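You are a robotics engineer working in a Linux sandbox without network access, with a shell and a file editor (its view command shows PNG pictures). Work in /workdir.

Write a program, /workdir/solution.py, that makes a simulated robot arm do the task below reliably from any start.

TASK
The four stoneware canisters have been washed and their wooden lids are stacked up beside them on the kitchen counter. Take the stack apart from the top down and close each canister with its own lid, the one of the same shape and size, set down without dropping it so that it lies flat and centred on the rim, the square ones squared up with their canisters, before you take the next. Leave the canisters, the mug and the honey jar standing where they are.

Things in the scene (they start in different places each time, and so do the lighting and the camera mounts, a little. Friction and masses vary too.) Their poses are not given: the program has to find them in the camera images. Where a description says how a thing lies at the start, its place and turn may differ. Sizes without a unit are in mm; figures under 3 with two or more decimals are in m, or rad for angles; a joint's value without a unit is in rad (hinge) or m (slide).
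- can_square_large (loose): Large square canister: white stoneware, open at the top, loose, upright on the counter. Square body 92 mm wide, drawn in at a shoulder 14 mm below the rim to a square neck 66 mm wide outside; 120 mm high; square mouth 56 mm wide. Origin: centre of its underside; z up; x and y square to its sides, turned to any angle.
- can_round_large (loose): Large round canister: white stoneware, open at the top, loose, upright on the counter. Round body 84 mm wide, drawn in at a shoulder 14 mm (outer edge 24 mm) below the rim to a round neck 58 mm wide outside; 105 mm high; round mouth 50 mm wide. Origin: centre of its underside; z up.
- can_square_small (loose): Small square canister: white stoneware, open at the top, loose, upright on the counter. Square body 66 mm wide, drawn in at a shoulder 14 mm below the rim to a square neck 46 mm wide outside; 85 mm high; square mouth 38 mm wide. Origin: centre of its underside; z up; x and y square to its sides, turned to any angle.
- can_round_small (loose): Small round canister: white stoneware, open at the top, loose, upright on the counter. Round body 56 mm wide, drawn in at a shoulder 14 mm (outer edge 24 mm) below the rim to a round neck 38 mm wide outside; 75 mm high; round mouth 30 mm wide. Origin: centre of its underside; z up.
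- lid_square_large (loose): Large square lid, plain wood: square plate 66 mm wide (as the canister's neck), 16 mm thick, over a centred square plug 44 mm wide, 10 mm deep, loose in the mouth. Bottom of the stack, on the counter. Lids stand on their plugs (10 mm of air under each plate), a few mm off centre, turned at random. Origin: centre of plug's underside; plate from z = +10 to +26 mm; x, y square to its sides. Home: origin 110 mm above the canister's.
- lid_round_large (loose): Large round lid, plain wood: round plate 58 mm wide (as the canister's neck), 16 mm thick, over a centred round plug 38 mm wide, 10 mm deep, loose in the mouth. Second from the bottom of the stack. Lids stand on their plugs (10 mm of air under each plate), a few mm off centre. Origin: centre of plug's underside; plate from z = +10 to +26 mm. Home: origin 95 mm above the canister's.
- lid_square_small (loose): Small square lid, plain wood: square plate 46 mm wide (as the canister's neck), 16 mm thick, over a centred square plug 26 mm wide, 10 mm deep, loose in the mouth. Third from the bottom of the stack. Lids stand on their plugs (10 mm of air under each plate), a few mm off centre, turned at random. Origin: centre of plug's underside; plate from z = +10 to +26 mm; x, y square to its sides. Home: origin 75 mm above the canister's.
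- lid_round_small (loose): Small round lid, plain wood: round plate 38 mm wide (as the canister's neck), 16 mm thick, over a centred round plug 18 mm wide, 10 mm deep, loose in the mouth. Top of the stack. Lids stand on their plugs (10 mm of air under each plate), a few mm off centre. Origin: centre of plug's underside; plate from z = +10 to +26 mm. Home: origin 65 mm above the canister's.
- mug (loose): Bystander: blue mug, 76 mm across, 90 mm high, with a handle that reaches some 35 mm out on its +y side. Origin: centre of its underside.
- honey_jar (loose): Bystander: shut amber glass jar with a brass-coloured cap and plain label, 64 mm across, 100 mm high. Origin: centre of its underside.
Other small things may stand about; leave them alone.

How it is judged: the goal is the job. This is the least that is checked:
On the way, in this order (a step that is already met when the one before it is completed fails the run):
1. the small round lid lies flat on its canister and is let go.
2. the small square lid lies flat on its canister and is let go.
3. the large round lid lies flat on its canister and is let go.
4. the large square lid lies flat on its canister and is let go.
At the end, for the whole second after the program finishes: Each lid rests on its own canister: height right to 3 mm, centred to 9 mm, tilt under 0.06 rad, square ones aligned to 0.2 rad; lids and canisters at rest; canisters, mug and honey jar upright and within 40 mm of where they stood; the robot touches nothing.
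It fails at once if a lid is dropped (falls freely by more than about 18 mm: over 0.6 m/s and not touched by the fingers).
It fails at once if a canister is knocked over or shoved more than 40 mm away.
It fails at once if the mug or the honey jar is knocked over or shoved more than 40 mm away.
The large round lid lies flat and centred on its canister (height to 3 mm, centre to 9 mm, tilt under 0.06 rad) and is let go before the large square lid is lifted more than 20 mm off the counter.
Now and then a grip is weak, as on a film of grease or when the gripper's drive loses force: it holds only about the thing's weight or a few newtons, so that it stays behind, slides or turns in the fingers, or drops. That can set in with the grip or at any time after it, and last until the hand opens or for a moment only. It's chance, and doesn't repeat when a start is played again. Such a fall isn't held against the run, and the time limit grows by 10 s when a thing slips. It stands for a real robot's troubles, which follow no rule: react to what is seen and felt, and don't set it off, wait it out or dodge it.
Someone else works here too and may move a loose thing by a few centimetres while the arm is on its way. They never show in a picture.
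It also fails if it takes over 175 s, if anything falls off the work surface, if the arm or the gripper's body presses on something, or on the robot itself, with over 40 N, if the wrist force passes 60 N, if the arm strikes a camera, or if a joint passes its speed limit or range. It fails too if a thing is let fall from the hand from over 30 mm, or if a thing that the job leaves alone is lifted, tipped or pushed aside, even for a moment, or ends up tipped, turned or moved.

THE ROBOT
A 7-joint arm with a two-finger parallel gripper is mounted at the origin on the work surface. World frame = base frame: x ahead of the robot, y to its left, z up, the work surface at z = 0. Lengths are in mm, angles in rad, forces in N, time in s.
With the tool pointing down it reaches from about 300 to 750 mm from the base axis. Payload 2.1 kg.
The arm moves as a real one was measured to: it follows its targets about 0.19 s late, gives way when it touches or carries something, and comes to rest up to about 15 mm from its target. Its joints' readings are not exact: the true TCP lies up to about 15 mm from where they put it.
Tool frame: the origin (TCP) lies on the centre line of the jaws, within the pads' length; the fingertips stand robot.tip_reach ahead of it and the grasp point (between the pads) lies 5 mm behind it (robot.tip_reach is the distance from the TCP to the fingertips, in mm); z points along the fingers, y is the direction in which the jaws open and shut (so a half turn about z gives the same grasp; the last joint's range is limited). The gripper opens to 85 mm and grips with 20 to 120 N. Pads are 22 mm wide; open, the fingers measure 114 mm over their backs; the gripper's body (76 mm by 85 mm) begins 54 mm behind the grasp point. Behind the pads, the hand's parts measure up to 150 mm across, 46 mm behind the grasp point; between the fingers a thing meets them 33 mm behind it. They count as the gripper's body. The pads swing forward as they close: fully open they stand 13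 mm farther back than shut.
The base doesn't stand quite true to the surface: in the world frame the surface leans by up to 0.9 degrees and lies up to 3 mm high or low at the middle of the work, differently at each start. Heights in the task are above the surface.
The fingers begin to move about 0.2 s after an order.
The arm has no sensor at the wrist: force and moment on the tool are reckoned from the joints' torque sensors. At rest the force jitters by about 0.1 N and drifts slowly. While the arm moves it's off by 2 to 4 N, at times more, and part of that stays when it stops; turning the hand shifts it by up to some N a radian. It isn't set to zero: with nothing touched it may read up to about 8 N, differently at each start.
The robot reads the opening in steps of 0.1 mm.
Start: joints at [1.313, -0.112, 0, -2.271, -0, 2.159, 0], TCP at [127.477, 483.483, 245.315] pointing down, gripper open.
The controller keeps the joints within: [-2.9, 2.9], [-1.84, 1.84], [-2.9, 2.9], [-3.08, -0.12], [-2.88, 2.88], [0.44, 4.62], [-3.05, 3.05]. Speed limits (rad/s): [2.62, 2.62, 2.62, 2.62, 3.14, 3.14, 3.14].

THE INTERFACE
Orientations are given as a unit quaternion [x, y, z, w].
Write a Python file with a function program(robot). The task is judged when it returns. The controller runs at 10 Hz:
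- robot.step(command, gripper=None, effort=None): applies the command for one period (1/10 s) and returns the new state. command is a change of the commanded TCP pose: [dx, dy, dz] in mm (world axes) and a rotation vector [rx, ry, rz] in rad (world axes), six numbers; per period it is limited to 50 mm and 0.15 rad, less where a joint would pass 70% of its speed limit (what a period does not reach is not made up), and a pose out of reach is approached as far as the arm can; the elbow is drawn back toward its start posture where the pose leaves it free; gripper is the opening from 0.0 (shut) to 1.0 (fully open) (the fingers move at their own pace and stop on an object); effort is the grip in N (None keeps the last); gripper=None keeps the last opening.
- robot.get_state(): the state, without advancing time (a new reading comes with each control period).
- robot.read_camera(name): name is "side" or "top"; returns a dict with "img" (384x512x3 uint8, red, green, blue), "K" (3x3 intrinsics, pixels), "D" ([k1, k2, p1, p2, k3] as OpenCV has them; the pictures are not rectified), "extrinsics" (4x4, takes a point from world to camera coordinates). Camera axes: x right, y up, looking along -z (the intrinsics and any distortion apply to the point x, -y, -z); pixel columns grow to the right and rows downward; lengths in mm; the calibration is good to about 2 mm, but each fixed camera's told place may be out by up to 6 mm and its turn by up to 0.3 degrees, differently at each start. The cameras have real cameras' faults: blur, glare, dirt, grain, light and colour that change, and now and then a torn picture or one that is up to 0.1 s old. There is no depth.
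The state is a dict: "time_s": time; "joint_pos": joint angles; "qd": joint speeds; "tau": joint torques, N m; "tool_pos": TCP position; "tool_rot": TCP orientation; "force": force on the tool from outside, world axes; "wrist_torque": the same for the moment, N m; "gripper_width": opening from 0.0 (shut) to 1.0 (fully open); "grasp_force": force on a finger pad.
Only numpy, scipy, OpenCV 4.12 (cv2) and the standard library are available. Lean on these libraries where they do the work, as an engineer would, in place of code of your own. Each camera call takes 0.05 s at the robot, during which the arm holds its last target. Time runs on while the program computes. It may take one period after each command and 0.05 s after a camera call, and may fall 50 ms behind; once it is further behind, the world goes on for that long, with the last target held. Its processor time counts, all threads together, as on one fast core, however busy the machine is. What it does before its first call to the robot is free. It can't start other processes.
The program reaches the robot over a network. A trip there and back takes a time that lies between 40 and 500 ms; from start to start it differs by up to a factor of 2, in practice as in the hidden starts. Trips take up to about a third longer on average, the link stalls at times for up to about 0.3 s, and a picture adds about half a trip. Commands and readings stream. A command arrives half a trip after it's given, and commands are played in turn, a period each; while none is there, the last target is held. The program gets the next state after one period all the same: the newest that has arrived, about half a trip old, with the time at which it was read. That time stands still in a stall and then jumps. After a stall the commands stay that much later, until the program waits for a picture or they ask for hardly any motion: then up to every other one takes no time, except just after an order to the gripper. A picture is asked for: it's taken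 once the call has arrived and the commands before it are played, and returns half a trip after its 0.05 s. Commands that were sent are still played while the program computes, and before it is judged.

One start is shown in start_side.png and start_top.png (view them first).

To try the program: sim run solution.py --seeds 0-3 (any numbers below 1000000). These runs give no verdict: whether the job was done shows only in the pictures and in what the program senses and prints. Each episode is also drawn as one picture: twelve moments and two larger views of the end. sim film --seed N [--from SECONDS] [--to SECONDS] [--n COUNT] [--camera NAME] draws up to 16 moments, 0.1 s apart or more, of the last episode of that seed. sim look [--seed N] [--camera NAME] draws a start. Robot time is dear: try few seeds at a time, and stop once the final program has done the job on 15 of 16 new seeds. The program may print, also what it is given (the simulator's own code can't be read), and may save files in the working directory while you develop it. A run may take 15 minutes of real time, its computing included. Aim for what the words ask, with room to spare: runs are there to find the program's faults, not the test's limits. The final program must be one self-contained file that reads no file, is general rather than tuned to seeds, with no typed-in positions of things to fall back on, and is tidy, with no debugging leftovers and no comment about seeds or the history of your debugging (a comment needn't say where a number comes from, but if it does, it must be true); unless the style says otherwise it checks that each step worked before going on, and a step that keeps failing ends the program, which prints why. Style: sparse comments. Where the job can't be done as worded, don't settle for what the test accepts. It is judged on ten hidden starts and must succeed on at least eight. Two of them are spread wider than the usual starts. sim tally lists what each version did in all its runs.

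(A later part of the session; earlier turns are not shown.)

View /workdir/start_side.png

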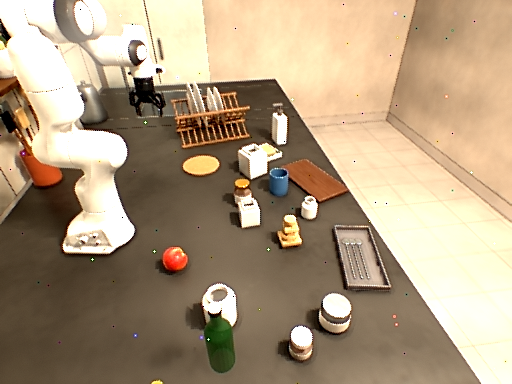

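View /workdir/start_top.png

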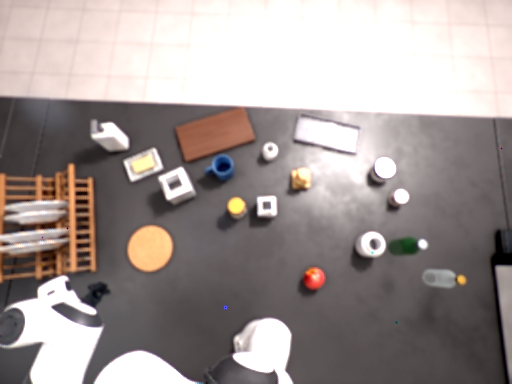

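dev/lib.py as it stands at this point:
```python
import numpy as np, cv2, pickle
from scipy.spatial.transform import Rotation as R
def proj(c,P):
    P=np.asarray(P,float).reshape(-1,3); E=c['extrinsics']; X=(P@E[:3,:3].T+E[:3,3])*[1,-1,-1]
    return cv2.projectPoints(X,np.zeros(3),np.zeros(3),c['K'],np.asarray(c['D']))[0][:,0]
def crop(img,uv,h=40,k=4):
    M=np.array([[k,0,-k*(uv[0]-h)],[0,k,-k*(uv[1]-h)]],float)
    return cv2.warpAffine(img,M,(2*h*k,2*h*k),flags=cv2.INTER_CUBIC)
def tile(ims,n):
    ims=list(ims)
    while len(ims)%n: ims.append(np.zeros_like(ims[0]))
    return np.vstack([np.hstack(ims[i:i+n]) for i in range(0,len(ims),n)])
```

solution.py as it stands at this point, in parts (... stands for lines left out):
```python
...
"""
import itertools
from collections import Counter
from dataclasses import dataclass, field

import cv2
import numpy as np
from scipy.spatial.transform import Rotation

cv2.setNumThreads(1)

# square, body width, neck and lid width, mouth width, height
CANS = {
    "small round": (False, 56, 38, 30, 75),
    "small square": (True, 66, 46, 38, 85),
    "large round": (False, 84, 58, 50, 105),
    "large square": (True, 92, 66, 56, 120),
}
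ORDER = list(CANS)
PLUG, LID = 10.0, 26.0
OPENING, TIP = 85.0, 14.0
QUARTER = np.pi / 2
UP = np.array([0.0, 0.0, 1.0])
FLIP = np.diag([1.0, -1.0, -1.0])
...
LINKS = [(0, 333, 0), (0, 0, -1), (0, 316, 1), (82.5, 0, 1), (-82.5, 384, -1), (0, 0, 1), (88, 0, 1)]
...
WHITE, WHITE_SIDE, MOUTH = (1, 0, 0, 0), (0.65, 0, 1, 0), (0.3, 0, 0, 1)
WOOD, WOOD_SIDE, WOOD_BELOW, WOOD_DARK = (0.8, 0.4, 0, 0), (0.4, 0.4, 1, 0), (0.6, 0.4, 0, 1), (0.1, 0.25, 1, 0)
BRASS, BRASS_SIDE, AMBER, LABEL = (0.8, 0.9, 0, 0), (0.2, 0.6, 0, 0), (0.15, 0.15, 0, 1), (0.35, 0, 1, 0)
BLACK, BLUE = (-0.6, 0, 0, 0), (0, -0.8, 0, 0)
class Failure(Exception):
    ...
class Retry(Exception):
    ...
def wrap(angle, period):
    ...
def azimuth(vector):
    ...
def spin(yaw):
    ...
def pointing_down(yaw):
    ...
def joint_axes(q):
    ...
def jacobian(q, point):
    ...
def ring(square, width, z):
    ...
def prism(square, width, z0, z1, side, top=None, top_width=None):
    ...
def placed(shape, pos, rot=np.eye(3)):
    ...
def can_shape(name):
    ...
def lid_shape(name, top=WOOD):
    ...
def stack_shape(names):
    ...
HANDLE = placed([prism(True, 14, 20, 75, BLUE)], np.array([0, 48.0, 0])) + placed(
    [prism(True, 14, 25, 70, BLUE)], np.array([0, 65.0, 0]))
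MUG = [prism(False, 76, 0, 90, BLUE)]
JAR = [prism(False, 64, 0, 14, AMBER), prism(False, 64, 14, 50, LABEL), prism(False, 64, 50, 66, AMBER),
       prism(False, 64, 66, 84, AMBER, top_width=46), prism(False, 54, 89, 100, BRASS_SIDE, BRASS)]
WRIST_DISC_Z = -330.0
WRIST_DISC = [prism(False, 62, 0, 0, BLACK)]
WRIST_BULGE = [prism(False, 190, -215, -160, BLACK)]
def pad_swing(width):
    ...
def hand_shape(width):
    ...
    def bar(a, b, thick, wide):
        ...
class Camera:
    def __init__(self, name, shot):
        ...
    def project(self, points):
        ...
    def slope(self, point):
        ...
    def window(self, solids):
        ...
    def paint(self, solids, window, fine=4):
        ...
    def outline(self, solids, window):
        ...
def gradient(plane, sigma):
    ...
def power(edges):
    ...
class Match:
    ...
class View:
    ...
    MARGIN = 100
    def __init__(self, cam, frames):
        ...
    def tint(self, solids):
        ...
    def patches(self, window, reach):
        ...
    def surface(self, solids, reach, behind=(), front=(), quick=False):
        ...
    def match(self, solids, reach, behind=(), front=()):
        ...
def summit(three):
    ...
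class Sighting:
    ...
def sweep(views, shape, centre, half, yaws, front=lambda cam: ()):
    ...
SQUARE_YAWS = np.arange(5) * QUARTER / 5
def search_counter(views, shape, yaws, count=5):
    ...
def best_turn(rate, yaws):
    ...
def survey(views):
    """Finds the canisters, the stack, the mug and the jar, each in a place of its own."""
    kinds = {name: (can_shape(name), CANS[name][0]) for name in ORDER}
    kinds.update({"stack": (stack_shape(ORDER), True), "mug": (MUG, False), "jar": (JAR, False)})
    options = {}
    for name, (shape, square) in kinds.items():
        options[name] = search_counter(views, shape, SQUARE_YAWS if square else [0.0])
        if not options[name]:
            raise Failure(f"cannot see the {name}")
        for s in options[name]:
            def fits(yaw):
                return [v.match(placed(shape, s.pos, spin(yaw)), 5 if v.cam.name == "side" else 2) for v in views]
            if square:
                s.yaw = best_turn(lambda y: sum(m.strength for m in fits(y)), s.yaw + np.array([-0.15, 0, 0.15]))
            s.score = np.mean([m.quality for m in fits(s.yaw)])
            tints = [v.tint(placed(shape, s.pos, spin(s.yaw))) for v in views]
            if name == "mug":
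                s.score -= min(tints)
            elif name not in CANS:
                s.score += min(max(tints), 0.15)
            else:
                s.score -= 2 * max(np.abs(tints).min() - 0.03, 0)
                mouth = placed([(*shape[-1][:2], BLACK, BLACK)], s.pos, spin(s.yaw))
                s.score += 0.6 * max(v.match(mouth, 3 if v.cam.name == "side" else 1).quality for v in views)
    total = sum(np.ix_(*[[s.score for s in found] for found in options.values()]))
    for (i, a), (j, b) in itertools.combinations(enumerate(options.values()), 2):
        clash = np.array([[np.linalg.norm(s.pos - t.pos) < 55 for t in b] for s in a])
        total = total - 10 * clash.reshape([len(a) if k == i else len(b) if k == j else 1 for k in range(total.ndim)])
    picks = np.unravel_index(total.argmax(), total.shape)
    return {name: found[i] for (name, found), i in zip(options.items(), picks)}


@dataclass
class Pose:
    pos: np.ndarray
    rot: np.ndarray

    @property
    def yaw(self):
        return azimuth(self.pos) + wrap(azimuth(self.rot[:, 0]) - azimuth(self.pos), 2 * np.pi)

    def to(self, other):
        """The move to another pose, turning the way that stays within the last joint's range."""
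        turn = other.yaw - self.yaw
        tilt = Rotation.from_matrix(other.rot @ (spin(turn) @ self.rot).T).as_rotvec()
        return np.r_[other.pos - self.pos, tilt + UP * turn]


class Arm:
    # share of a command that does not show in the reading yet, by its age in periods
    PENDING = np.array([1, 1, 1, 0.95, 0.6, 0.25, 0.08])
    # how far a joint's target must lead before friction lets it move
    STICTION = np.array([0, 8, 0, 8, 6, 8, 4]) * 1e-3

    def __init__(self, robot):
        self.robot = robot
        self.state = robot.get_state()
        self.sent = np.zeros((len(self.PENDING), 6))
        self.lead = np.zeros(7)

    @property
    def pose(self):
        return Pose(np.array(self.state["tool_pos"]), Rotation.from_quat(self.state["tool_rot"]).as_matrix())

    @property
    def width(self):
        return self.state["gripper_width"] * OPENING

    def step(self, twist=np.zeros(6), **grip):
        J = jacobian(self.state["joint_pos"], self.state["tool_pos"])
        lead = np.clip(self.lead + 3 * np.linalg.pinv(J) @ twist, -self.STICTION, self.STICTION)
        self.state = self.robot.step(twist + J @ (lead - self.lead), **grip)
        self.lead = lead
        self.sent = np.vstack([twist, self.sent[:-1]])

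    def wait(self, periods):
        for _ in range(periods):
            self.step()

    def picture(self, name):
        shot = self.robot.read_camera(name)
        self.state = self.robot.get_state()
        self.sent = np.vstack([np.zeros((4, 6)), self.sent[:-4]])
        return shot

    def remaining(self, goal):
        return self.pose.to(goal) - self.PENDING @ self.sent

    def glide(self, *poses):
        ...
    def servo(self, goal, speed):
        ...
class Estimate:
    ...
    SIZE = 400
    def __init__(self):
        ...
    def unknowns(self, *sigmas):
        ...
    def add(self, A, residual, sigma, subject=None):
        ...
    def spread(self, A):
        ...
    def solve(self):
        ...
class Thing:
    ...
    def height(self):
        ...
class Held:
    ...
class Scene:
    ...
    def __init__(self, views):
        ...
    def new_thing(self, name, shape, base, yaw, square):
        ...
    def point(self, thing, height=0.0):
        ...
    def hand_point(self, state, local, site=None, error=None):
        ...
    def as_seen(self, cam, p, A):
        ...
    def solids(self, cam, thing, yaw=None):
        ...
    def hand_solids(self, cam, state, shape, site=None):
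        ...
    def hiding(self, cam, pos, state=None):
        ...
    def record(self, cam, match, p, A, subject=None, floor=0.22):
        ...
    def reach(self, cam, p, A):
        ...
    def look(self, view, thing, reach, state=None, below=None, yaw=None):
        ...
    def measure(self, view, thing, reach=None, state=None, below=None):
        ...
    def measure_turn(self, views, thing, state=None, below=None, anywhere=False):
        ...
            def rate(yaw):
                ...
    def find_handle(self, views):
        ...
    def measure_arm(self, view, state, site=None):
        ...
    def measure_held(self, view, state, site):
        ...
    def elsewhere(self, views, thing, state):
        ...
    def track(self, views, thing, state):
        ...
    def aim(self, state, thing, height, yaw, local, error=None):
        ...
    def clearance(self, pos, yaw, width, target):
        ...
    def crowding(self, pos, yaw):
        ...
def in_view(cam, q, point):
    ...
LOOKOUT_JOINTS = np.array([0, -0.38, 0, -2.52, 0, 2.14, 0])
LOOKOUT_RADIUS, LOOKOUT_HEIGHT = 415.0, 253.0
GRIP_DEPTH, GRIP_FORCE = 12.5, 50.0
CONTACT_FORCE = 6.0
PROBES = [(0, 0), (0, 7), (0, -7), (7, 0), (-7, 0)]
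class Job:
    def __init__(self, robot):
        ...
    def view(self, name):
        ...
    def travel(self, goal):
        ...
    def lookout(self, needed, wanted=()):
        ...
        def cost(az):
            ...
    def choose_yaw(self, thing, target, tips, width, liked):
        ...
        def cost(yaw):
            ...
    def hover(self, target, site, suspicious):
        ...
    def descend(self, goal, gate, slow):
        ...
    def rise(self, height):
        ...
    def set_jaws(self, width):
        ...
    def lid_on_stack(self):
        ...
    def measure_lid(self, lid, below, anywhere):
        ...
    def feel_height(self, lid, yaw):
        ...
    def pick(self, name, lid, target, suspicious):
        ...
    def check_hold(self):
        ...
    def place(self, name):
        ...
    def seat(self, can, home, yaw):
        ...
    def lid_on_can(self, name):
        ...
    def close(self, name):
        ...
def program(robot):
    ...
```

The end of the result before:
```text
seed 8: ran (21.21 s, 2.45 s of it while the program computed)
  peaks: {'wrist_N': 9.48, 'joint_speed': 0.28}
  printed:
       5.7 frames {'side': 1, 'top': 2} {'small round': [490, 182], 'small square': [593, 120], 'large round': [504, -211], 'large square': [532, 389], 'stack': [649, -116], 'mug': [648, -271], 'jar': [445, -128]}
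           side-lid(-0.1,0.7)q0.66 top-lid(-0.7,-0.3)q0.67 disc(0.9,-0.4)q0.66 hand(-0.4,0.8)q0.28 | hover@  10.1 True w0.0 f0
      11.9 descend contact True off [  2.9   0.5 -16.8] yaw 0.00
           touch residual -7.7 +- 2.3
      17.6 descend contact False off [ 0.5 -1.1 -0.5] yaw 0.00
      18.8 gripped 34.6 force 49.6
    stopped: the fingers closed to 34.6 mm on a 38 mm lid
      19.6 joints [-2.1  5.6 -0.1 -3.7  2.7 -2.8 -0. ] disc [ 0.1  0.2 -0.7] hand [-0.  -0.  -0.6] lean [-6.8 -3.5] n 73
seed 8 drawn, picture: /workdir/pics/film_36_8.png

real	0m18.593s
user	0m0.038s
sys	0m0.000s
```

```bash
cd /workdir; python3 - <<'E'
import sys; sys.path.insert(0,'dev')
from lib import *
np.set_printoptions(precision=1,suppress=True,linewidth=200)
L=pickle.load(open('data/run8.pkl','rb'))
for s,k in L['steps']:
    if s['time_s']>9.5: print('%.2f'%s['time_s'],s['tool_pos'],s['force'],'%.1f %.1f'%(s['gripper_width']*85,s['grasp_force']),k or '')
E
sim film --seed 8 --from 10 --to 21 --n 12
```

```text
10.30 [ 649.8 -107.7  154.7] [-4.2  9.3  2.1] 0.0 0.0 
10.38 [ 649.8 -107.7  154.7] [-4.2  9.4  2.1] 0.0 0.0 
10.51 [ 649.8 -107.7  154.7] [-4.1  9.3  2.2] 0.0 0.0 
10.60 [ 649.9 -107.6  154.6] [-3.8  9.3  2.6] 0.0 0.0 
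10.68 [ 650.1 -107.3  154.3] [-3.6  8.8  3.6] 0.0 0.0 
10.81 [ 650.2 -107.7  152.4] [-3.   8.4  2.7] 0.0 0.0 
10.88 [ 649.9 -108.3  150.5] [-2.3  7.4  2.4] 0.0 0.0 
10.97 [ 649.  -108.7  147.4] [-2.9  8.5  4.4] 0.0 0.0 
11.02 [ 648.3 -108.9  145.2] [-2.   9.9  4.3] 0.0 0.0 
11.02 [ 648.3 -108.9  145.2] [-2.   9.9  4.3] 0.0 0.0 
11.31 [ 645.9 -110.4  130.7] [-3.   8.4  3. ] 0.0 0.0 
11.38 [ 645.6 -110.8  127.9] [-2.1  7.8  1.6] 0.0 0.0 
11.49 [ 645.4 -111.1  126. ] [-2.6  8.   1.8] 0.0 0.0 
11.57 [ 645.7 -111.   125.2] [-2.   7.   2.4] 0.0 0.0 
11.71 [ 647.1 -111.2  124.7] [-3.8  8.2  7.6] -0.0 2.3 
11.80 [ 648.2 -111.3  124.9] [-4.4  8.   9.9] -0.0 3.3 
11.90 [ 649.  -111.3  125. ] [-4.6  8.2  8.4] -0.0 2.6 
11.99 [ 650.3 -111.3  124.5] [-4.5  8.1  9.2] -0.0 2.7 
12.11 [ 652.  -111.4  124.7] [-5.8  8.2 11.3] -0.0 4.4 
12.16 [ 652.5 -111.4  124.8] [-6.3  7.9 11.7] 0.0 4.5 
12.29 [ 653.7 -111.4  124.5] [-3.5  8.5  7.7] -0.0 2.5 
12.38 [ 655.2 -111.3  124.4] [-3.6  8.  12. ] -0.0 4.1 {'gripper': 0.7529411764705882, 'effort': 50.0}
12.50 [ 655.8 -111.6  124.9] [-3.1  7.4  4.6] -0.0 0.7 
12.58 [ 656.8 -112.1  125.9] [-2.5  7.2  2.5] 0.0 0.0 
12.68 [ 659.1 -113.1  128.4] [-2.1  8.1  1.8] 0.0 0.0 
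12.80 [ 661.2 -113.8  131.1] [-2.3  8.4  2.2] 0.0 0.0 
12.90 [ 661.7 -114.   132.1] [-2.9  9.   2.1] 0.0 0.0 
12.98 [ 661.7 -114.   132.1] [-3.1  9.2  1.8] 1.5 0.0 
13.10 [ 661.6 -114.   131.8] [-3.1  9.1  1.2] 18.3 0.0 
13.17 [ 661.5 -114.   131.7] [-2.8  9.1  1.4] 28.2 0.0 
13.30 [ 661.4 -114.   131.4] [-2.2  8.9  0.9] 47.9 0.0 
13.37 [ 661.4 -114.   131.3] [-2.2  8.5  1.1] 57.8 0.0 
13.50 [ 661.5 -113.9  131.3] [-2.2  8.4  1.1] 63.9 0.0 
13.60 [ 661.5 -113.9  131.4] [-2.2  8.3  1.4] 63.9 0.0 
13.68 [ 661.5 -113.9  131.4] [-2.3  8.7  1.4] 63.9 0.0 
13.77 [ 661.5 -113.9  131.4] [-2.4  8.8  1.4] 63.9 0.0 
13.91 [ 661.5 -113.9  131.4] [-2.2  9.   1.3] 63.9 0.0 
13.95 [ 661.5 -113.9  131.4] [-2.4  9.2  1.2] 63.9 0.0 
14.06 [ 661.5 -113.9  131.4] [-2.2  9.3  1.3] 63.9 0.0 
14.19 [ 660.4 -113.9  130.3] [-1.7  7.8  1.8] 63.9 0.0 
14.31 [ 657.4 -113.7  127.7] [-2.   8.7  2.7] 63.9 0.0 
14.38 [ 655.6 -113.6  126.5] [-0.7  8.3  2.2] 63.9 0.0 
14.45 [ 654.3 -113.4  126. ] [-1.4  8.3  2.7] 63.9 0.0 
14.57 [ 652.8 -113.   125.9] [-2.   8.2  2. ] 63.9 0.0 
14.66 [ 651.8 -112.6  126.1] [-1.5  8.6  2.6] 63.9 0.0 
14.75 [ 650.7 -112.3  126.2] [-1.5  7.2  2. ] 63.9 0.0 
14.90 [ 648.8 -111.9  125.9] [-2.7  8.4  1.6] 63.9 0.0 
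15.00 [ 648.  -111.7  125.6] [-3.3  8.4  2.1] 63.9 0.0 
15.08 [ 647.7 -111.6  125.4] [-2.6  7.2  2.4] 63.9 0.0 
15.15 [ 647.7 -111.6  125.2] [-2.4  7.5  3.9] 63.9 0.0 
15.29 [ 647.1 -111.6  123.7] [-3.   8.4  3.9] 63.9 0.0 
15.38 [ 646.1 -111.7  121.9] [-2.4  8.1  2.2] 63.9 0.0 
15.43 [ 645.4 -111.7  120.9] [-1.2  8.4  2.5] 63.9 0.0 
15.59 [ 643.7 -112.2  118. ] [-2.5  8.5  2. ] 63.9 0.0 
15.68 [ 643.7 -112.5  117.6] [-3.3  8.6  1.2] 63.9 0.0 
15.73 [ 644.2 -112.7  117.8] [-2.5  8.6  2.4] 63.9 0.0 
15.91 [ 646.  -113.   118.4] [-1.6  8.7  2.5] 63.9 0.0 
15.98 [ 646.8 -113.1  118.6] [-1.8  8.9  1.7] 63.9 0.0 
16.08 [ 647.6 -113.2  118.9] [-1.9  7.5  1.7] 63.9 0.0 
16.14 [ 648.  -113.2  119. ] [-3.1  7.4  1.7] 63.9 0.0 
16.23 [ 648.5 -113.1  119.2] [-3.4  6.9  2.5] 63.9 0.0 
16.40 [ 649.6 -112.6  119.7] [-3.6  8.1  2.4] 63.9 0.0 
16.46 [ 649.9 -112.4  119.9] [-3.7  8.5  2.8] 63.9 0.0 
16.56 [ 650.2 -112.1  120.1] [-2.8  8.7  2.6] 63.9 0.0 
16.70 [ 650.2 -111.8  119.8] [-2.   8.4  3. ] 63.9 0.0 
16.73 [ 650.1 -111.7  119.7] [-2.3  9.   2.6] 63.9 0.0 
16.89 [ 649.8 -111.4  118.5] [-2.9  8.2  2.7] 63.9 0.0 
17.01 [ 649.8 -111.1  117.5] [-3.3  7.5  2.5] 63.9 0.0 
17.07 [ 649.8 -111.1  116.8] [-2.4  8.5  2.8] 63.9 0.0 
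17.16 [ 650.  -111.1  116. ] [-2.5  9.6  3.3] 63.9 0.0 
17.26 [ 650.1 -111.2  114.9] [-2.7  9.1  2.1] 63.9 0.0 
17.40 [ 650.4 -111.4  113.4] [-2.2  8.4  1.6] 63.9 0.0 
17.49 [ 650.6 -111.5  112.4] [-3.1  8.5  3.1] 63.9 0.0 
17.60 [ 651.  -111.7  111.4] [-3.6  8.7  2.5] 63.9 0.0 
17.60 [ 651.  -111.7  111.4] [-3.6  8.7  2.5] 63.9 0.0 {'gripper': 0.0, 'effort': 50.0}
17.78 [ 651.7 -112.2  110.1] [-4.4  8.2  2. ] 63.9 0.0 
17.90 [ 652.  -112.6  109.6] [-2.4  7.9  2.8] 63.9 0.0 
17.97 [ 652.1 -112.9  109.3] [-2.4  7.8  2.8] 63.9 0.0 
18.07 [ 652.2 -113.3  109.1] [-2.2  8.7  1.9] 63.9 0.0 
18.18 [ 652.2 -113.7  109. ] [-2.3  8.9  2.8] 63.9 0.0 
18.28 [ 652.3 -113.8  109.1] [-1.8  8.7  2. ] 62.6 0.0 
18.38 [ 652.3 -113.8  109.1] [-1.4  8.9  1.8] 49.6 0.0 
18.43 [ 652.3 -113.8  109.1] [-1.4  8.8  1.5] 40.9 0.0 
18.57 [ 653.5 -113.9  110.2] [-2.2  8.6  2.6] 34.6 49.6 
18.71 [ 653.3 -114.   109.6] [-2.3  8.5  4.2] 34.6 49.8 
18.79 [ 653.4 -114.   109.6] [-2.7  8.6  2.3] 34.6 49.6 
18.88 [ 653.4 -114.   109.6] [-2.8  8.8  2.7] 34.6 49.6 {'gripper': 0.7529411764705882, 'effort': 50.0}
18.98 [ 653.4 -114.   109.6] [-2.7  8.7  2.8] 34.6 49.6 
19.09 [ 653.4 -114.   109.6] [-2.7  8.6  2.6] 34.6 49.6 
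19.20 [ 653.4 -114.   109.6] [-2.8  8.4  2.7] 34.6 49.6 
19.28 [ 653.4 -114.   109.6] [-2.8  8.6  2.3] 35.1 30.7 
19.39 [ 653.3 -114.   109.4] [-2.6  8.5  2.8] 50.2 0.0 
19.48 [ 653.2 -114.1  109.3] [-2.9  8.7  2.8] 62.3 0.0 
19.59 [ 653.2 -114.1  109.2] [-2.6  8.9  2.7] 63.9 0.0 
picture: /workdir/pics/part_0_8.png
```

```bash
cd /workdir; cat > dev/e3.py <<'E'

import pickle
def program(robot):
    log=[]
    def step(c): log.append((np.array(c,float),robot.step(c)))
    def mv(d,n):
        u=np.linspace(0,1,n+1)
        for k in np.diff(3*u*u-2*u**3): step(np.array(d)*k)
    def lin(d,n):
        for i in range(n): step(np.array(d)/n)
    def wait(n): lin(np.zeros(6),n)
    def pattern():
        Z=np.eye(6)
        lin(-30*Z[2],10);lin(-20*Z[2],16);wait(6);lin(15*Z[2],12);lin(35*Z[2],7);wait(6)
        lin(15*Z[0],8);wait(4);lin(-15*Z[0],8);wait(4);lin(10*Z[1]+.05*Z[3],6);wait(4);lin(-10*Z[1]-.05*Z[3]+.1*Z[5],6);wait(6)
    mv([460-127.5,150-483.5,-20,0,0,-1.0],22);wait(12);pattern()
    mv([200,-260,0,0,0,-.5],16);wait(12);pattern()
    mv([-140,-150,-10,0,0,.5],12);wait(8);pattern()
    pickle.dump(log,open('/workdir/data/id_%d.pkl'%int(log[-1][1]['force'][1]*100),'wb'))
E
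cat dev/p1.py dev/e3.py > dev/exp3.py; sim run dev/exp3.py --seeds 8; ls data/id*
cat > dev/t6.py <<'E'
import sys,glob; sys.path.insert(0,'dev');sys.path.insert(0,'.')
from lib import *; from solution import *
np.set_printoptions(precision=1,suppress=True,linewidth=200)
Q0=np.array([1.313,-0.112,0,-2.271,0,2.159,0])
def fk(q):
    Rm,p=np.eye(3),np.zeros(3)
    for (a,d,t),th in zip(LINKS,q):
        p=p+Rm[:,0]*a;Rm=Rm@R.from_euler('XZ',[t*QUARTER,th]).as_matrix();p=p+Rm[:,2]*d
    return p+266.4*Rm[:,2],Rm
def ik(p,Rm,q,q3):
    q=q.copy();q[2]=q3;free=[0,1,3,4,5,6]
    for i in range(4):
        a,b=fk(q);e=np.r_[p-a,R.from_matrix(Rm@b.T).as_rotvec()];q[free]+=np.linalg.solve(jacobian(q,a)[:,free],e)
    return q
def load(f):
    log=pickle.load(open(f,'rb'));p,Rm=fk(Q0);qc=Q0;C=[]
    for i,(c,s) in enumerate(log):
        p=p+c[:3];Rm=R.from_rotvec(c[3:]).as_matrix()@Rm
        qc=ik(p,Rm,qc,log[min(i+5,len(log)-1)][1]['joint_pos'][2]);C.append(qc)
    return np.array(C),np.array([s['joint_pos'] for c,s in log]),np.array([s['time_s'] for c,s in log])
if __name__=='__main__':
    C,Q,t=load(glob.glob('data/id*')[0])
    W,H=1900,200;ims=[]
    for j in range(7):
        im=np.full((H,W,3),255,np.uint8);x=np.arange(len(t))*W/len(t)
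        for y in(-20,-10,0,10,20): cv2.line(im,(0,100-y*3),(W,100-y*3),(200,200,200))
        Cs=np.vstack([C[:1]]*3+[C[:-3]])
        cv2.polylines(im,[np.c_[x,100-3000*(Cs[:,j]-Q[:,j])].astype(np.int32)],False,(255,0,0))
        cv2.polylines(im,[np.c_[x,100-9000*np.gradient(Cs[:,j])].astype(np.int32)],False,(0,160,0))
        cv2.polylines(im,[np.c_[x,100-9000*np.gradient(Q[:,j])].astype(np.int32)],False,(0,0,255))
        cv2.putText(im,'j%d'%(j+1),(3,15),0,.6,(0,0,0));cv2.line(im,(0,0),(W,0),(0,0,0));ims.append(im)
    cv2.imwrite('dev/a.png',np.vstack(ims));print((t-np.arange(len(t))*.1)[::20])
E
python3 dev/t6.py
```

View /workdir/dev/a.png

```text
seed 8: ran (40.6 s)
  peaks (forces smoothed over 0.04 s; joint_speed as a share of its limit): {'wrist_N': 1.04, 'joint_speed': 0.31}
seed 8 drawn, picture: /workdir/pics/film_37_8.png
1 run
data/id_450.pkl
[ 0.  -0.1 -0.  -0.  -0.  -0.  -0.  -0.1 -0.  -0.1 -0.  -0.1 -0.  -0.  -0.1 -0.  -0.1 -0.  -0.  -0. ]
```

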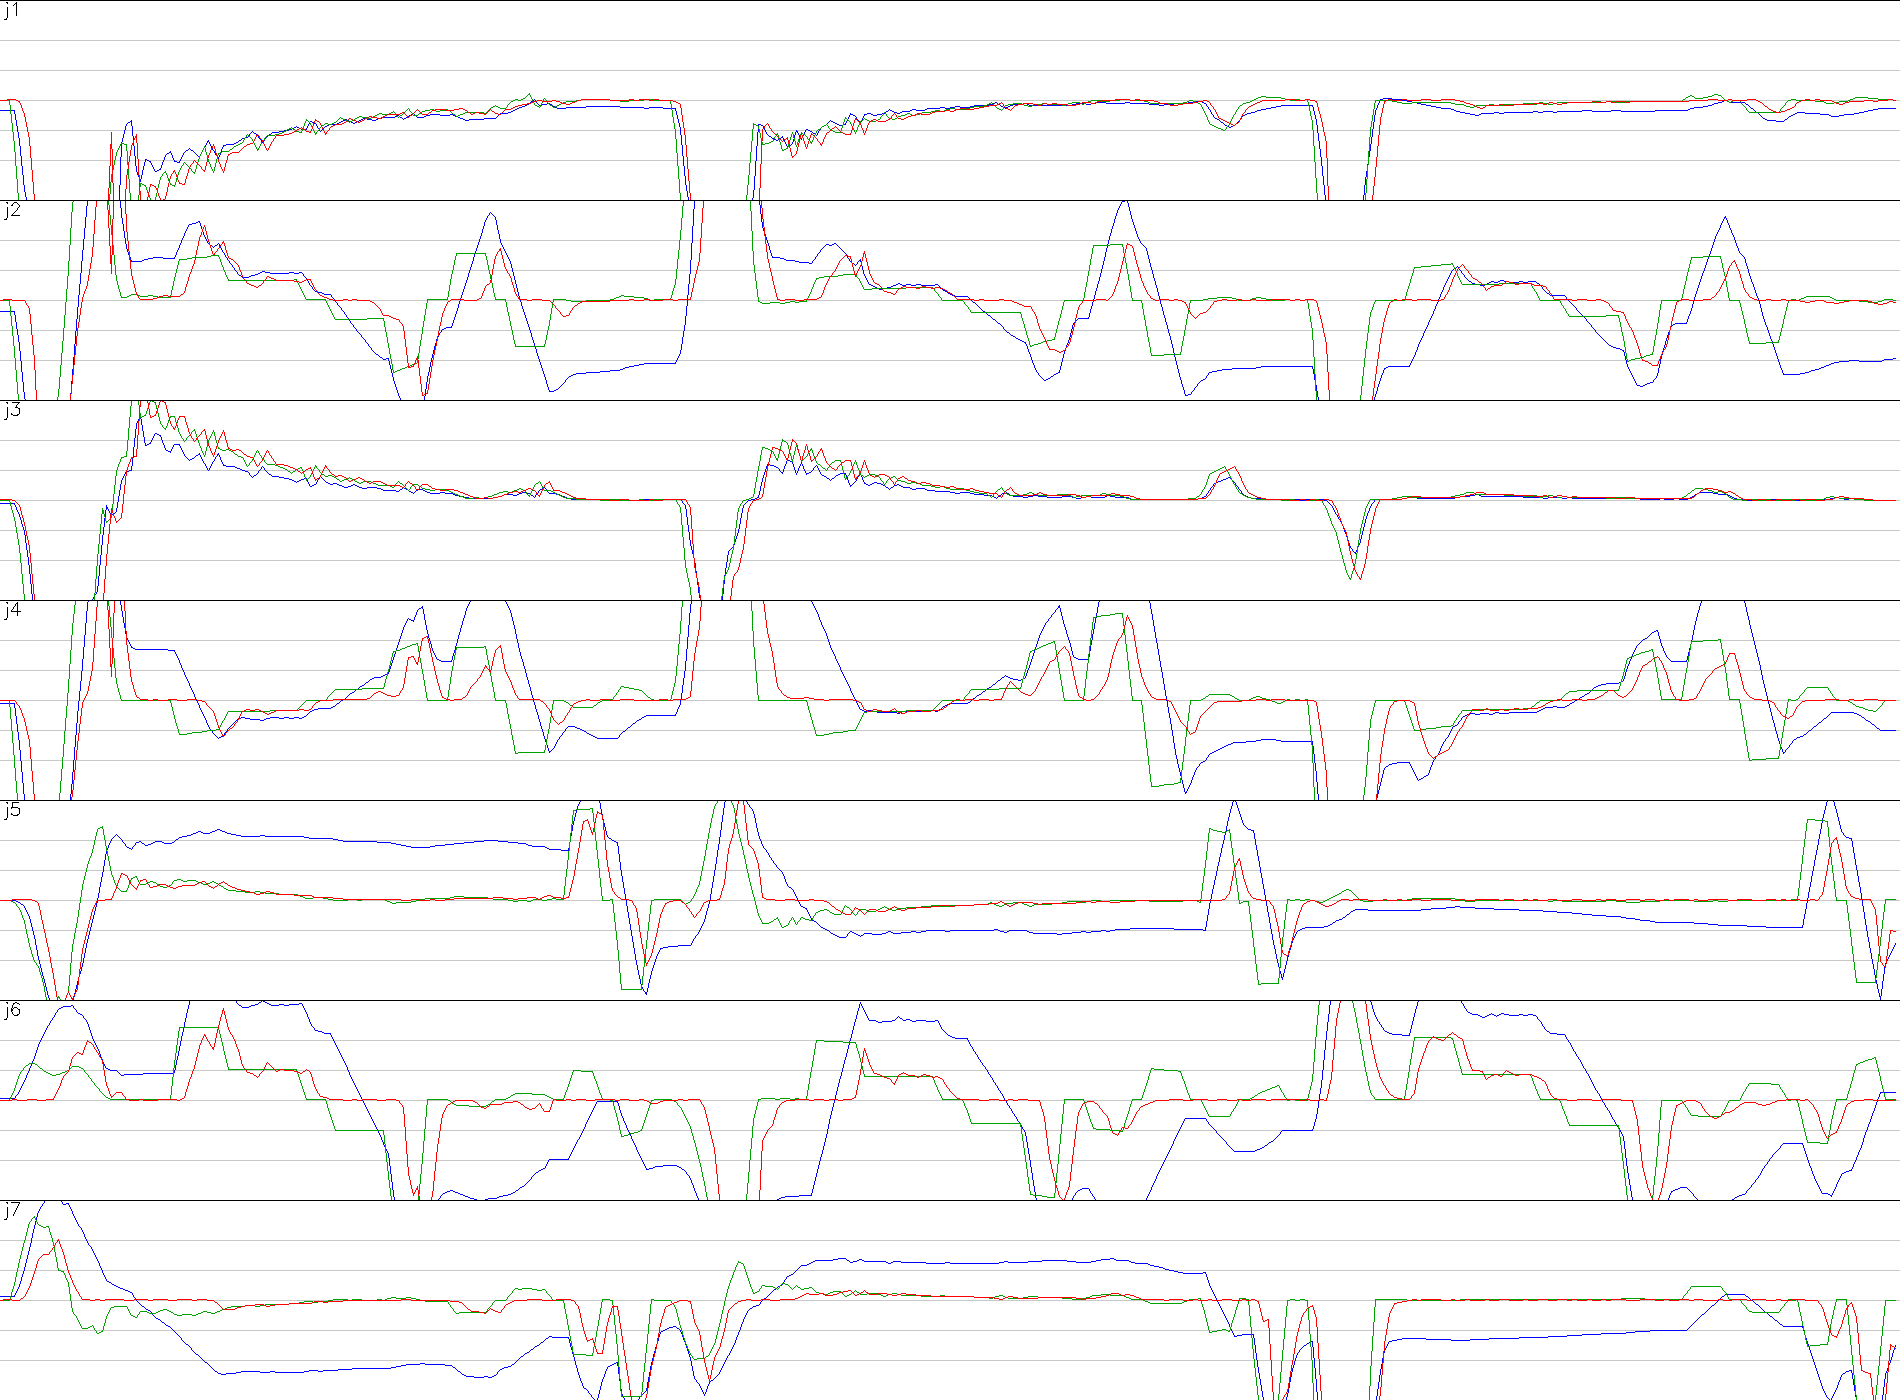

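```bash
cd /workdir; cat > dev/t7.py <<'E'
import sys,glob; sys.path.insert(0,'dev');sys.path.insert(0,'.')
from t6 import *
from scipy.optimize import least_squares
C,Q,t=load(glob.glob('data/id*')[0]);ix=[1,3,5]
Js=[jacobian(q,fk(q)[0])[:,ix]*np.array([1e-3]*3+[1]*3)[:,None] for q in Q]
JT=np.array([J[:3].T@J[:3] for J in Js]);JR=np.array([J[3:].T@J[3:] for J in Js])
def simulate(p):
    kq=np.r_[30,p[0:2]];kx,kr=p[2]*100,p[3];dq=p[4:7];dx,dr=p[7]*10,p[8];f=p[9:12];b=p[12:15];delay=p[15]
    h=.025;T=np.arange(0,t[-1]+.1,h);Cs=np.array([np.interp(T,np.arange(len(C))*.1+delay,C[:,j]) for j in ix]).T
    q=Q[0,ix].copy();v=np.zeros(3);out=[]
    for k,c in enumerate(Cs):
        i=min(k//4,len(Q)-1);K=np.diag(kq)+kx*JT[i]+kr*JR[i];A=(np.diag(dq)+dx*JT[i]+dr*JR[i]+h*K).tolist();tau=(K@(c-q)+b).tolist();v=list(v)
        for _ in range(6):
            for j in range(3):
                r=tau[j]-A[j][0]*v[0]-A[j][1]*v[1]-A[j][2]*v[2]+A[j][j]*v[j]
                v[j]=(r-f[j] if r>f[j] else r+f[j] if r<-f[j] else 0)/A[j][j]
        q=q+h*np.array(v);out.append(q)
    out=np.array(out);return np.array([np.interp(t,T,out[:,j]) for j in range(3)]).T
slow=np.convolve(np.abs(np.gradient(C,axis=0)[:,ix]).max(1)>.018,np.ones(9),'full')[:len(t)]==0
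def res(p): return ((simulate(p)-Q[:,ix])*np.where(slow,1000,100)[:,None]).ravel()
p0=np.array([25,25,4,15,6,5,2,3.7,2,1,1,1,0,0,0,.15])
r=least_squares(res,p0,bounds=([0]*12+[-2]*3+[0],[200]*16),diff_step=None,loss='soft_l1',max_nfev=40,x_scale=np.abs(p0)+.3)
np.set_printoptions(precision=2);print(r.x,np.std(r.fun.reshape(-1,3)[slow],0))
E
time python3 dev/t7.py
```

```text
[ 9.93 18.67  1.14  0.    3.43  0.36  1.45  0.    0.07  0.61  0.33  0.46  0.5  -0.38 -0.01  0.46] [2.29 2.18 1.49]

real	0m14.266s
user	0m21.625s
sys	0m0.040s
```

```bash
cd /workdir; sed -i '/^r=least_squares/,$d' dev/t7.py; cat >> dev/t7.py <<'E'
np.set_printoptions(precision=2)
if __name__=='__main__':
  for p0 in ([25,25,7.5,15,6,5,2,3.7,2,1.2,1.2,1,0,0,0,.25],[25,25,2,3,3,3,2,1,.5,.7,.7,.7,0.2,-.2,0,.3],[30,15,4,5,4,4,2,3,1,1.,1.,.5,0.3,-.3,0,.35]):
    p0=np.array(p0,float)
    r=least_squares(lambda p:res(p),p0,jac=lambda p:np.array([(res(p+np.eye(16)[i]*.01*(abs(p[i])+.3))-res(p))/(.01*(abs(p[i])+.3)) for i in range(16)]).T,bounds=([0]*12+[-2]*3+[0],[200]*16),loss='soft_l1',max_nfev=40,x_scale=np.abs(p0)+.3)
    print(r.x,np.std(r.fun.reshape(-1,3)[slow],0),r.cost,flush=True)
  print(t[:12],Q[:12,0],C[:12,0])
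E
time python3 dev/t7.py
```

```text
[ 9.92 18.72  1.14  0.    3.48  0.39  1.47  0.    0.1   0.61  0.33  0.46  0.5  -0.38 -0.01  0.46] [2.28 2.19 1.49] 981.6007559573499
[10.   18.79  1.15  0.    3.47  0.38  1.47  0.    0.06  0.61  0.33  0.47  0.5  -0.38 -0.01  0.46] [2.28 2.19 1.49] 981.4865560405569
[ 9.82 18.65  1.13  0.    3.48  0.38  1.47  0.    0.1   0.61  0.33  0.46  0.5  -0.38 -0.01  0.46] [2.29 2.18 1.49] 981.6114098478845
[0.   0.03 0.15 0.28 0.37 0.46 0.54 0.62 0.74 0.88 0.97 1.05] [1.31 1.31 1.31 1.31 1.31 1.31 1.31 1.3  1.29 1.26 1.23 1.21] [1.31 1.3  1.28 1.27 1.25 1.23 1.19 1.16 1.12 1.07 1.02 0.99]

real	1m20.074s
user	1m40.941s
sys	0m0.077s
```

```bash
cd /workdir; cat > dev/t8.py <<'E'
import sys,glob; sys.path.insert(0,'dev');sys.path.insert(0,'.')
import t7;from t6 import *
from scipy.optimize import least_squares
log,_=pickle.load(open('data/exp1.pkl','rb'))
n=[i for i,l in enumerate(log) if l[0]=='m3'][-1]
out=[];pp,pr=log[0][1],R.from_quat(log[0][2]);L=[];p0=pickle.load(open('data/s3.pkl','rb'))['state'];pp=p0['tool_pos'];pr=R.from_quat(p0['tool_rot'])
for t,p,q,s in log[:n]:
    L.append((np.r_[p-pp,(R.from_quat(q)*pr.inv()).as_rotvec()],s));pp,pr=p,R.from_quat(q)
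pickle.dump(L,open('/tmp/e1.pkl','wb'));C,Q,t=load('/tmp/e1.pkl');t=np.arange(len(t))*.1
ix=t7.ix;Js=[jacobian(q,fk(q)[0])[:,ix]*np.array([1e-3]*3+[1]*3)[:,None] for q in Q]
t7.C,t7.Q,t7.t=C,Q,t;t7.JT=np.array([J[:3].T@J[:3] for J in Js]);t7.JR=np.array([J[3:].T@J[3:] for J in Js])
t7.slow=np.convolve(np.abs(np.gradient(C,axis=0)[:,ix]).max(1)>.018,np.ones(9),'full')[:len(t)]==0
P=np.array([10,18.7,1.14,0,3.47,.38,1.47,0,.08,.61,.33,.46,.5,-.38,0,.46])
f=lambda x:t7.res(np.r_[P[:9],x])
np.set_printoptions(precision=2)
print(np.std(f(P[9:]).reshape(-1,3)[t7.slow],0))
r=least_squares(f,P[9:],jac=lambda x:np.array([(f(x+np.eye(7)[i]*.01)-f(x))/.01 for i in range(7)]).T,loss='soft_l1');print(r.x,np.std(r.fun.reshape(-1,3)[t7.slow],0))
for s in range(32):
    pass
E
python3 dev/t8.py; python3 - <<'E'
import pickle,glob,numpy as np
for f in ['data/run8.pkl']:
    L=pickle.load(open(f,'rb'));print([round(p[2]['time_s'],2) for p in L['pics']],[s['time_s'] for s,_ in L['steps'][:8]])
for f in glob.glob('data/exp2*')+['data/exp1.pkl']:
    print(f,[round(p[3]['time_s'],2) for p in pickle.load(open(f,'rb'))[1][:9]])
E
```

```text
[1.13 1.55 0.26]
[ 0.59  0.3   2.88  0.46 -0.39  2.45  0.48] [1.   1.22 0.28]
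[0.36, 0.81, 1.3, 1.73, 2.18, 2.69, 3.2, 9.35, 9.78, 10.14] [5.7583, 5.8667, 5.9583, 6.0667, 6.15, 6.2417, 6.3583, 6.4667]
data/exp2_-512.pkl [0.36, 0.81, 1.3, 1.73, 2.18, 2.69, 4.78, 5.21, 8.76]
data/exp2_-513.pkl [0.3, 0.7, 1.12, 1.54, 1.95, 2.38, 4.38, 4.8, 8.28]
data/exp1.pkl [0.3, 0.68, 1.15, 1.53, 1.93, 2.36, 6.43, 6.83, 10.83]
```

```bash
cd /workdir; python3 - <<'E'
s=open('solution.py').read()
a=s.index('class Arm:');b=s.index('    @property\n    def pose(self)')
s=s[:a]+'''class Arm:
    """Moves the hand, making up for the link's delay and the joints' dry friction."""
    # A joint starts to move when the springs that pull it to its target overcome its friction.
    JOINT_SPRING, TOOL_SPRING = np.array([40, 30, 40, 10, 12, 18.7, 5]), 114e-6
    FRICTION = np.array([0, 0.58, 0, 0.31, 0.24, 0.44, 0.07])

    def __init__(self, robot):
        self.robot = robot
        self.state = robot.get_state()
        self.sent = np.zeros((12, 6))
        self.preload = np.zeros(7)
        self.picture_times = []

    @property
    def pending(self):
        """The share of a command that does not show in the reading yet, by its age in periods."""
        trip = (np.median(self.picture_times) - 0.05) / 1.5
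        return expit((2.9 + 10 * trip - np.arange(len(self.sent))) / 0.6)

'''+s[b:]
a=s.index('        lead = np.clip(self.lead');b=s.index('    def wait(self')
s=s[:a]+'''        spring = np.diag(self.JOINT_SPRING) + self.TOOL_SPRING * J[:3].T @ J[:3]
        swing = self.FRICTION * (np.linalg.pinv(J) @ twist) / 0.0015
        preload = np.clip(self.preload + swing, -self.FRICTION, self.FRICTION)
        self.state = self.robot.step(twist + J @ np.linalg.solve(spring, preload - self.preload), **grip)
        self.preload = preload
        self.sent = np.vstack([twist, self.sent[:-1]])

'''+s[b:]
s=s.replace('''        shot = self.robot.read_camera(name)
        self.state = self.robot.get_state()
        self.sent = np.vstack([np.zeros((4, 6)), self.sent[:-4]])
''','''        before = self.state["time_s"]
        shot = self.robot.read_camera(name)
        self.state = self.robot.get_state()
        if len(self.picture_times) < 6:
            self.picture_times.append(self.state["time_s"] - before)
        self.sent = np.vstack([np.zeros((4, 6)), self.sent[:-4]])
''').replace("self.PENDING @","self.pending @").replace("from scipy.spatial.transform import Rotation\n","from scipy.spatial.transform import Rotation\nfrom scipy.special import expit\n")
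open('solution.py','w').write(s)
E
cat > dev/fake.py <<'E'
import sys; sys.path.insert(0,'dev');sys.path.insert(0,'.')
from t6 import *
import solution
class Fake:
    def __init__(s,q,fs,extra,floor=-1e9):
        s.q=q.copy();s.c=q.copy();s.p,s.R=fk(q);s.f=np.array([.1,.61,.1,.33,.3,.46,.085])*fs;s.b=np.array([0,.5,0,-.38,0,0,0]);s.v=np.zeros(7)
        s.hist=[q.copy()]*(5+extra);s.t=0
    def get_state(s):
        p,Rm=fk(s.q);return dict(time_s=s.t,joint_pos=s.q.copy(),tool_pos=p,tool_rot=R.from_matrix(Rm).as_quat(),force=np.zeros(3),gripper_width=1.)
    def step(s,c,**k):
        s.p=s.p+c[:3];s.R=R.from_rotvec(c[3:]).as_matrix()@s.R;s.c=ik(s.p,s.R,s.c,0);s.hist.append(s.c);a=s.hist.pop(0);b=s.hist[0]
        J=jacobian(s.q,fk(s.q)[0])[:3]*1e-3;K=np.diag([40,30,40,10,12,18.7,5])+114*J.T@J;A=np.diag([5,3.47,4,.38,1.2,1.47,.5])+.025*K
        for u in (.25,.5,.75,1):
            tau=K@(a+(b-a)*u-s.q)+s.b
            for _ in range(6):
                for j in range(7):
                    r=tau[j]-A[j]@s.v+A[j,j]*s.v[j];s.v[j]=np.sign(r)*max(abs(r)-s.f[j],0)/A[j,j]
            s.q=s.q+.025*s.v
        s.t+=.1;return s.get_state()
def trial(r0,r1,z,fs,extra,show=False):
    q=ik(np.array([r0,0,250.]),pointing_down(0),np.array([0,0,0,-2.2,0,2.2,0.]),0)
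    arm=Arm(Fake(q,fs,extra));arm.picture_times=[.46];arm.wait(8)
    job=Job.__new__(Job);job.arm=arm
    class S: held=None
    job.scene=S
    P=lambda z:Pose(np.array([r1,60,z]),pointing_down(0.3))
    arm.glide(P(z+54));arm.wait(10);tr=[];st=arm.step
    def step(*a,**k): st(*a,**k);tr.append(-arm.pose.to(P(z))[:3])
    arm.step=step
    try: job.descend(P(z),12,14)
    except Retry: pass
    n=len(tr);arm.wait(8);T=np.array(tr);tr.clear();job.rise(10);arm.wait(6);U=np.array(tr)
    if show: print(T[::2].T);print(U.T)
    return n,np.linalg.norm(T[T[:,2]<13,:2],axis=1).max(),np.linalg.norm(T[-1,:2]),abs(T[-1,2]),np.linalg.norm(U[:,:2],axis=1).max()
if __name__=='__main__':
  for fs,ex in ((1,0),(1,-1),(1,2),(.8,0),(1.2,0)):
    o=np.array([trial(r0,r1,z,fs,ex) for r0,r1 in((415,430),(415,560),(415,690),(680,450),(680,600)) for z in (25,100)])
    print(fs,ex,'steps,latmax,latend,zend,rise: mean',o.mean(0),'max',o.max(0))
  trial(415,660,100,1,0,True)
E
python3 dev/fake.py
```

```text
1 0 steps,latmax,latend,zend,rise: mean [36.7  0.6  0.1  0.3  1.2] max [40.   1.   0.3  0.4  1.5]
1 -1 steps,latmax,latend,zend,rise: mean [36.7  0.6  0.2  1.   1.5] max [38.   1.6  0.7  1.3  1.9]
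1 2 steps,latmax,latend,zend,rise: mean [30.1  1.2  0.5  0.4  1.3] max [37.   1.9  1.2  0.8  2.3]
0.8 0 steps,latmax,latend,zend,rise: mean [36.7  1.   0.4  0.6  1.1] max [40.   1.9  1.4  1.9  1.6]
1.2 0 steps,latmax,latend,zend,rise: mean [37.5  0.7  0.2  0.3  1.9] max [45.   1.1  0.7  0.4  3. ]
[[ 3.1  3.1  1.8 -0.9 -2.9 -5.  -5.  -3.5 -1.9 -0.6  0.1  0.5  0.5  0.5  0.3  0.2  0.4  0.5  0.4  0.1  0.   0.1  0.1  0.1]
 [ 0.4  0.4  0.3  0.1 -0.  -0.3 -0.4 -0.4 -0.2 -0.1 -0.  -0.  -0.  -0.  -0.  -0.  -0.  -0.  -0.  -0.  -0.  -0.  -0.  -0. ]
 [49.4 49.4 46.7 40.3 33.6 26.6 21.5 20.3 19.8 19.3 15.8 13.2 10.8  8.4  6.   3.7  2.6  2.3  2.   1.2  0.5  0.4  0.4  0.4]]
[[ 0.1  0.1  0.1  0.1  0.2  0.5  1.2  0.7  0.5  0.5  0.5]
 [-0.  -0.  -0.  -0.   0.1  0.2  0.3  0.2  0.2  0.2  0.2]
 [ 0.4  0.4  0.4  0.4  1.2  5.2  8.9  9.7  9.8  9.9  9.9]]
```

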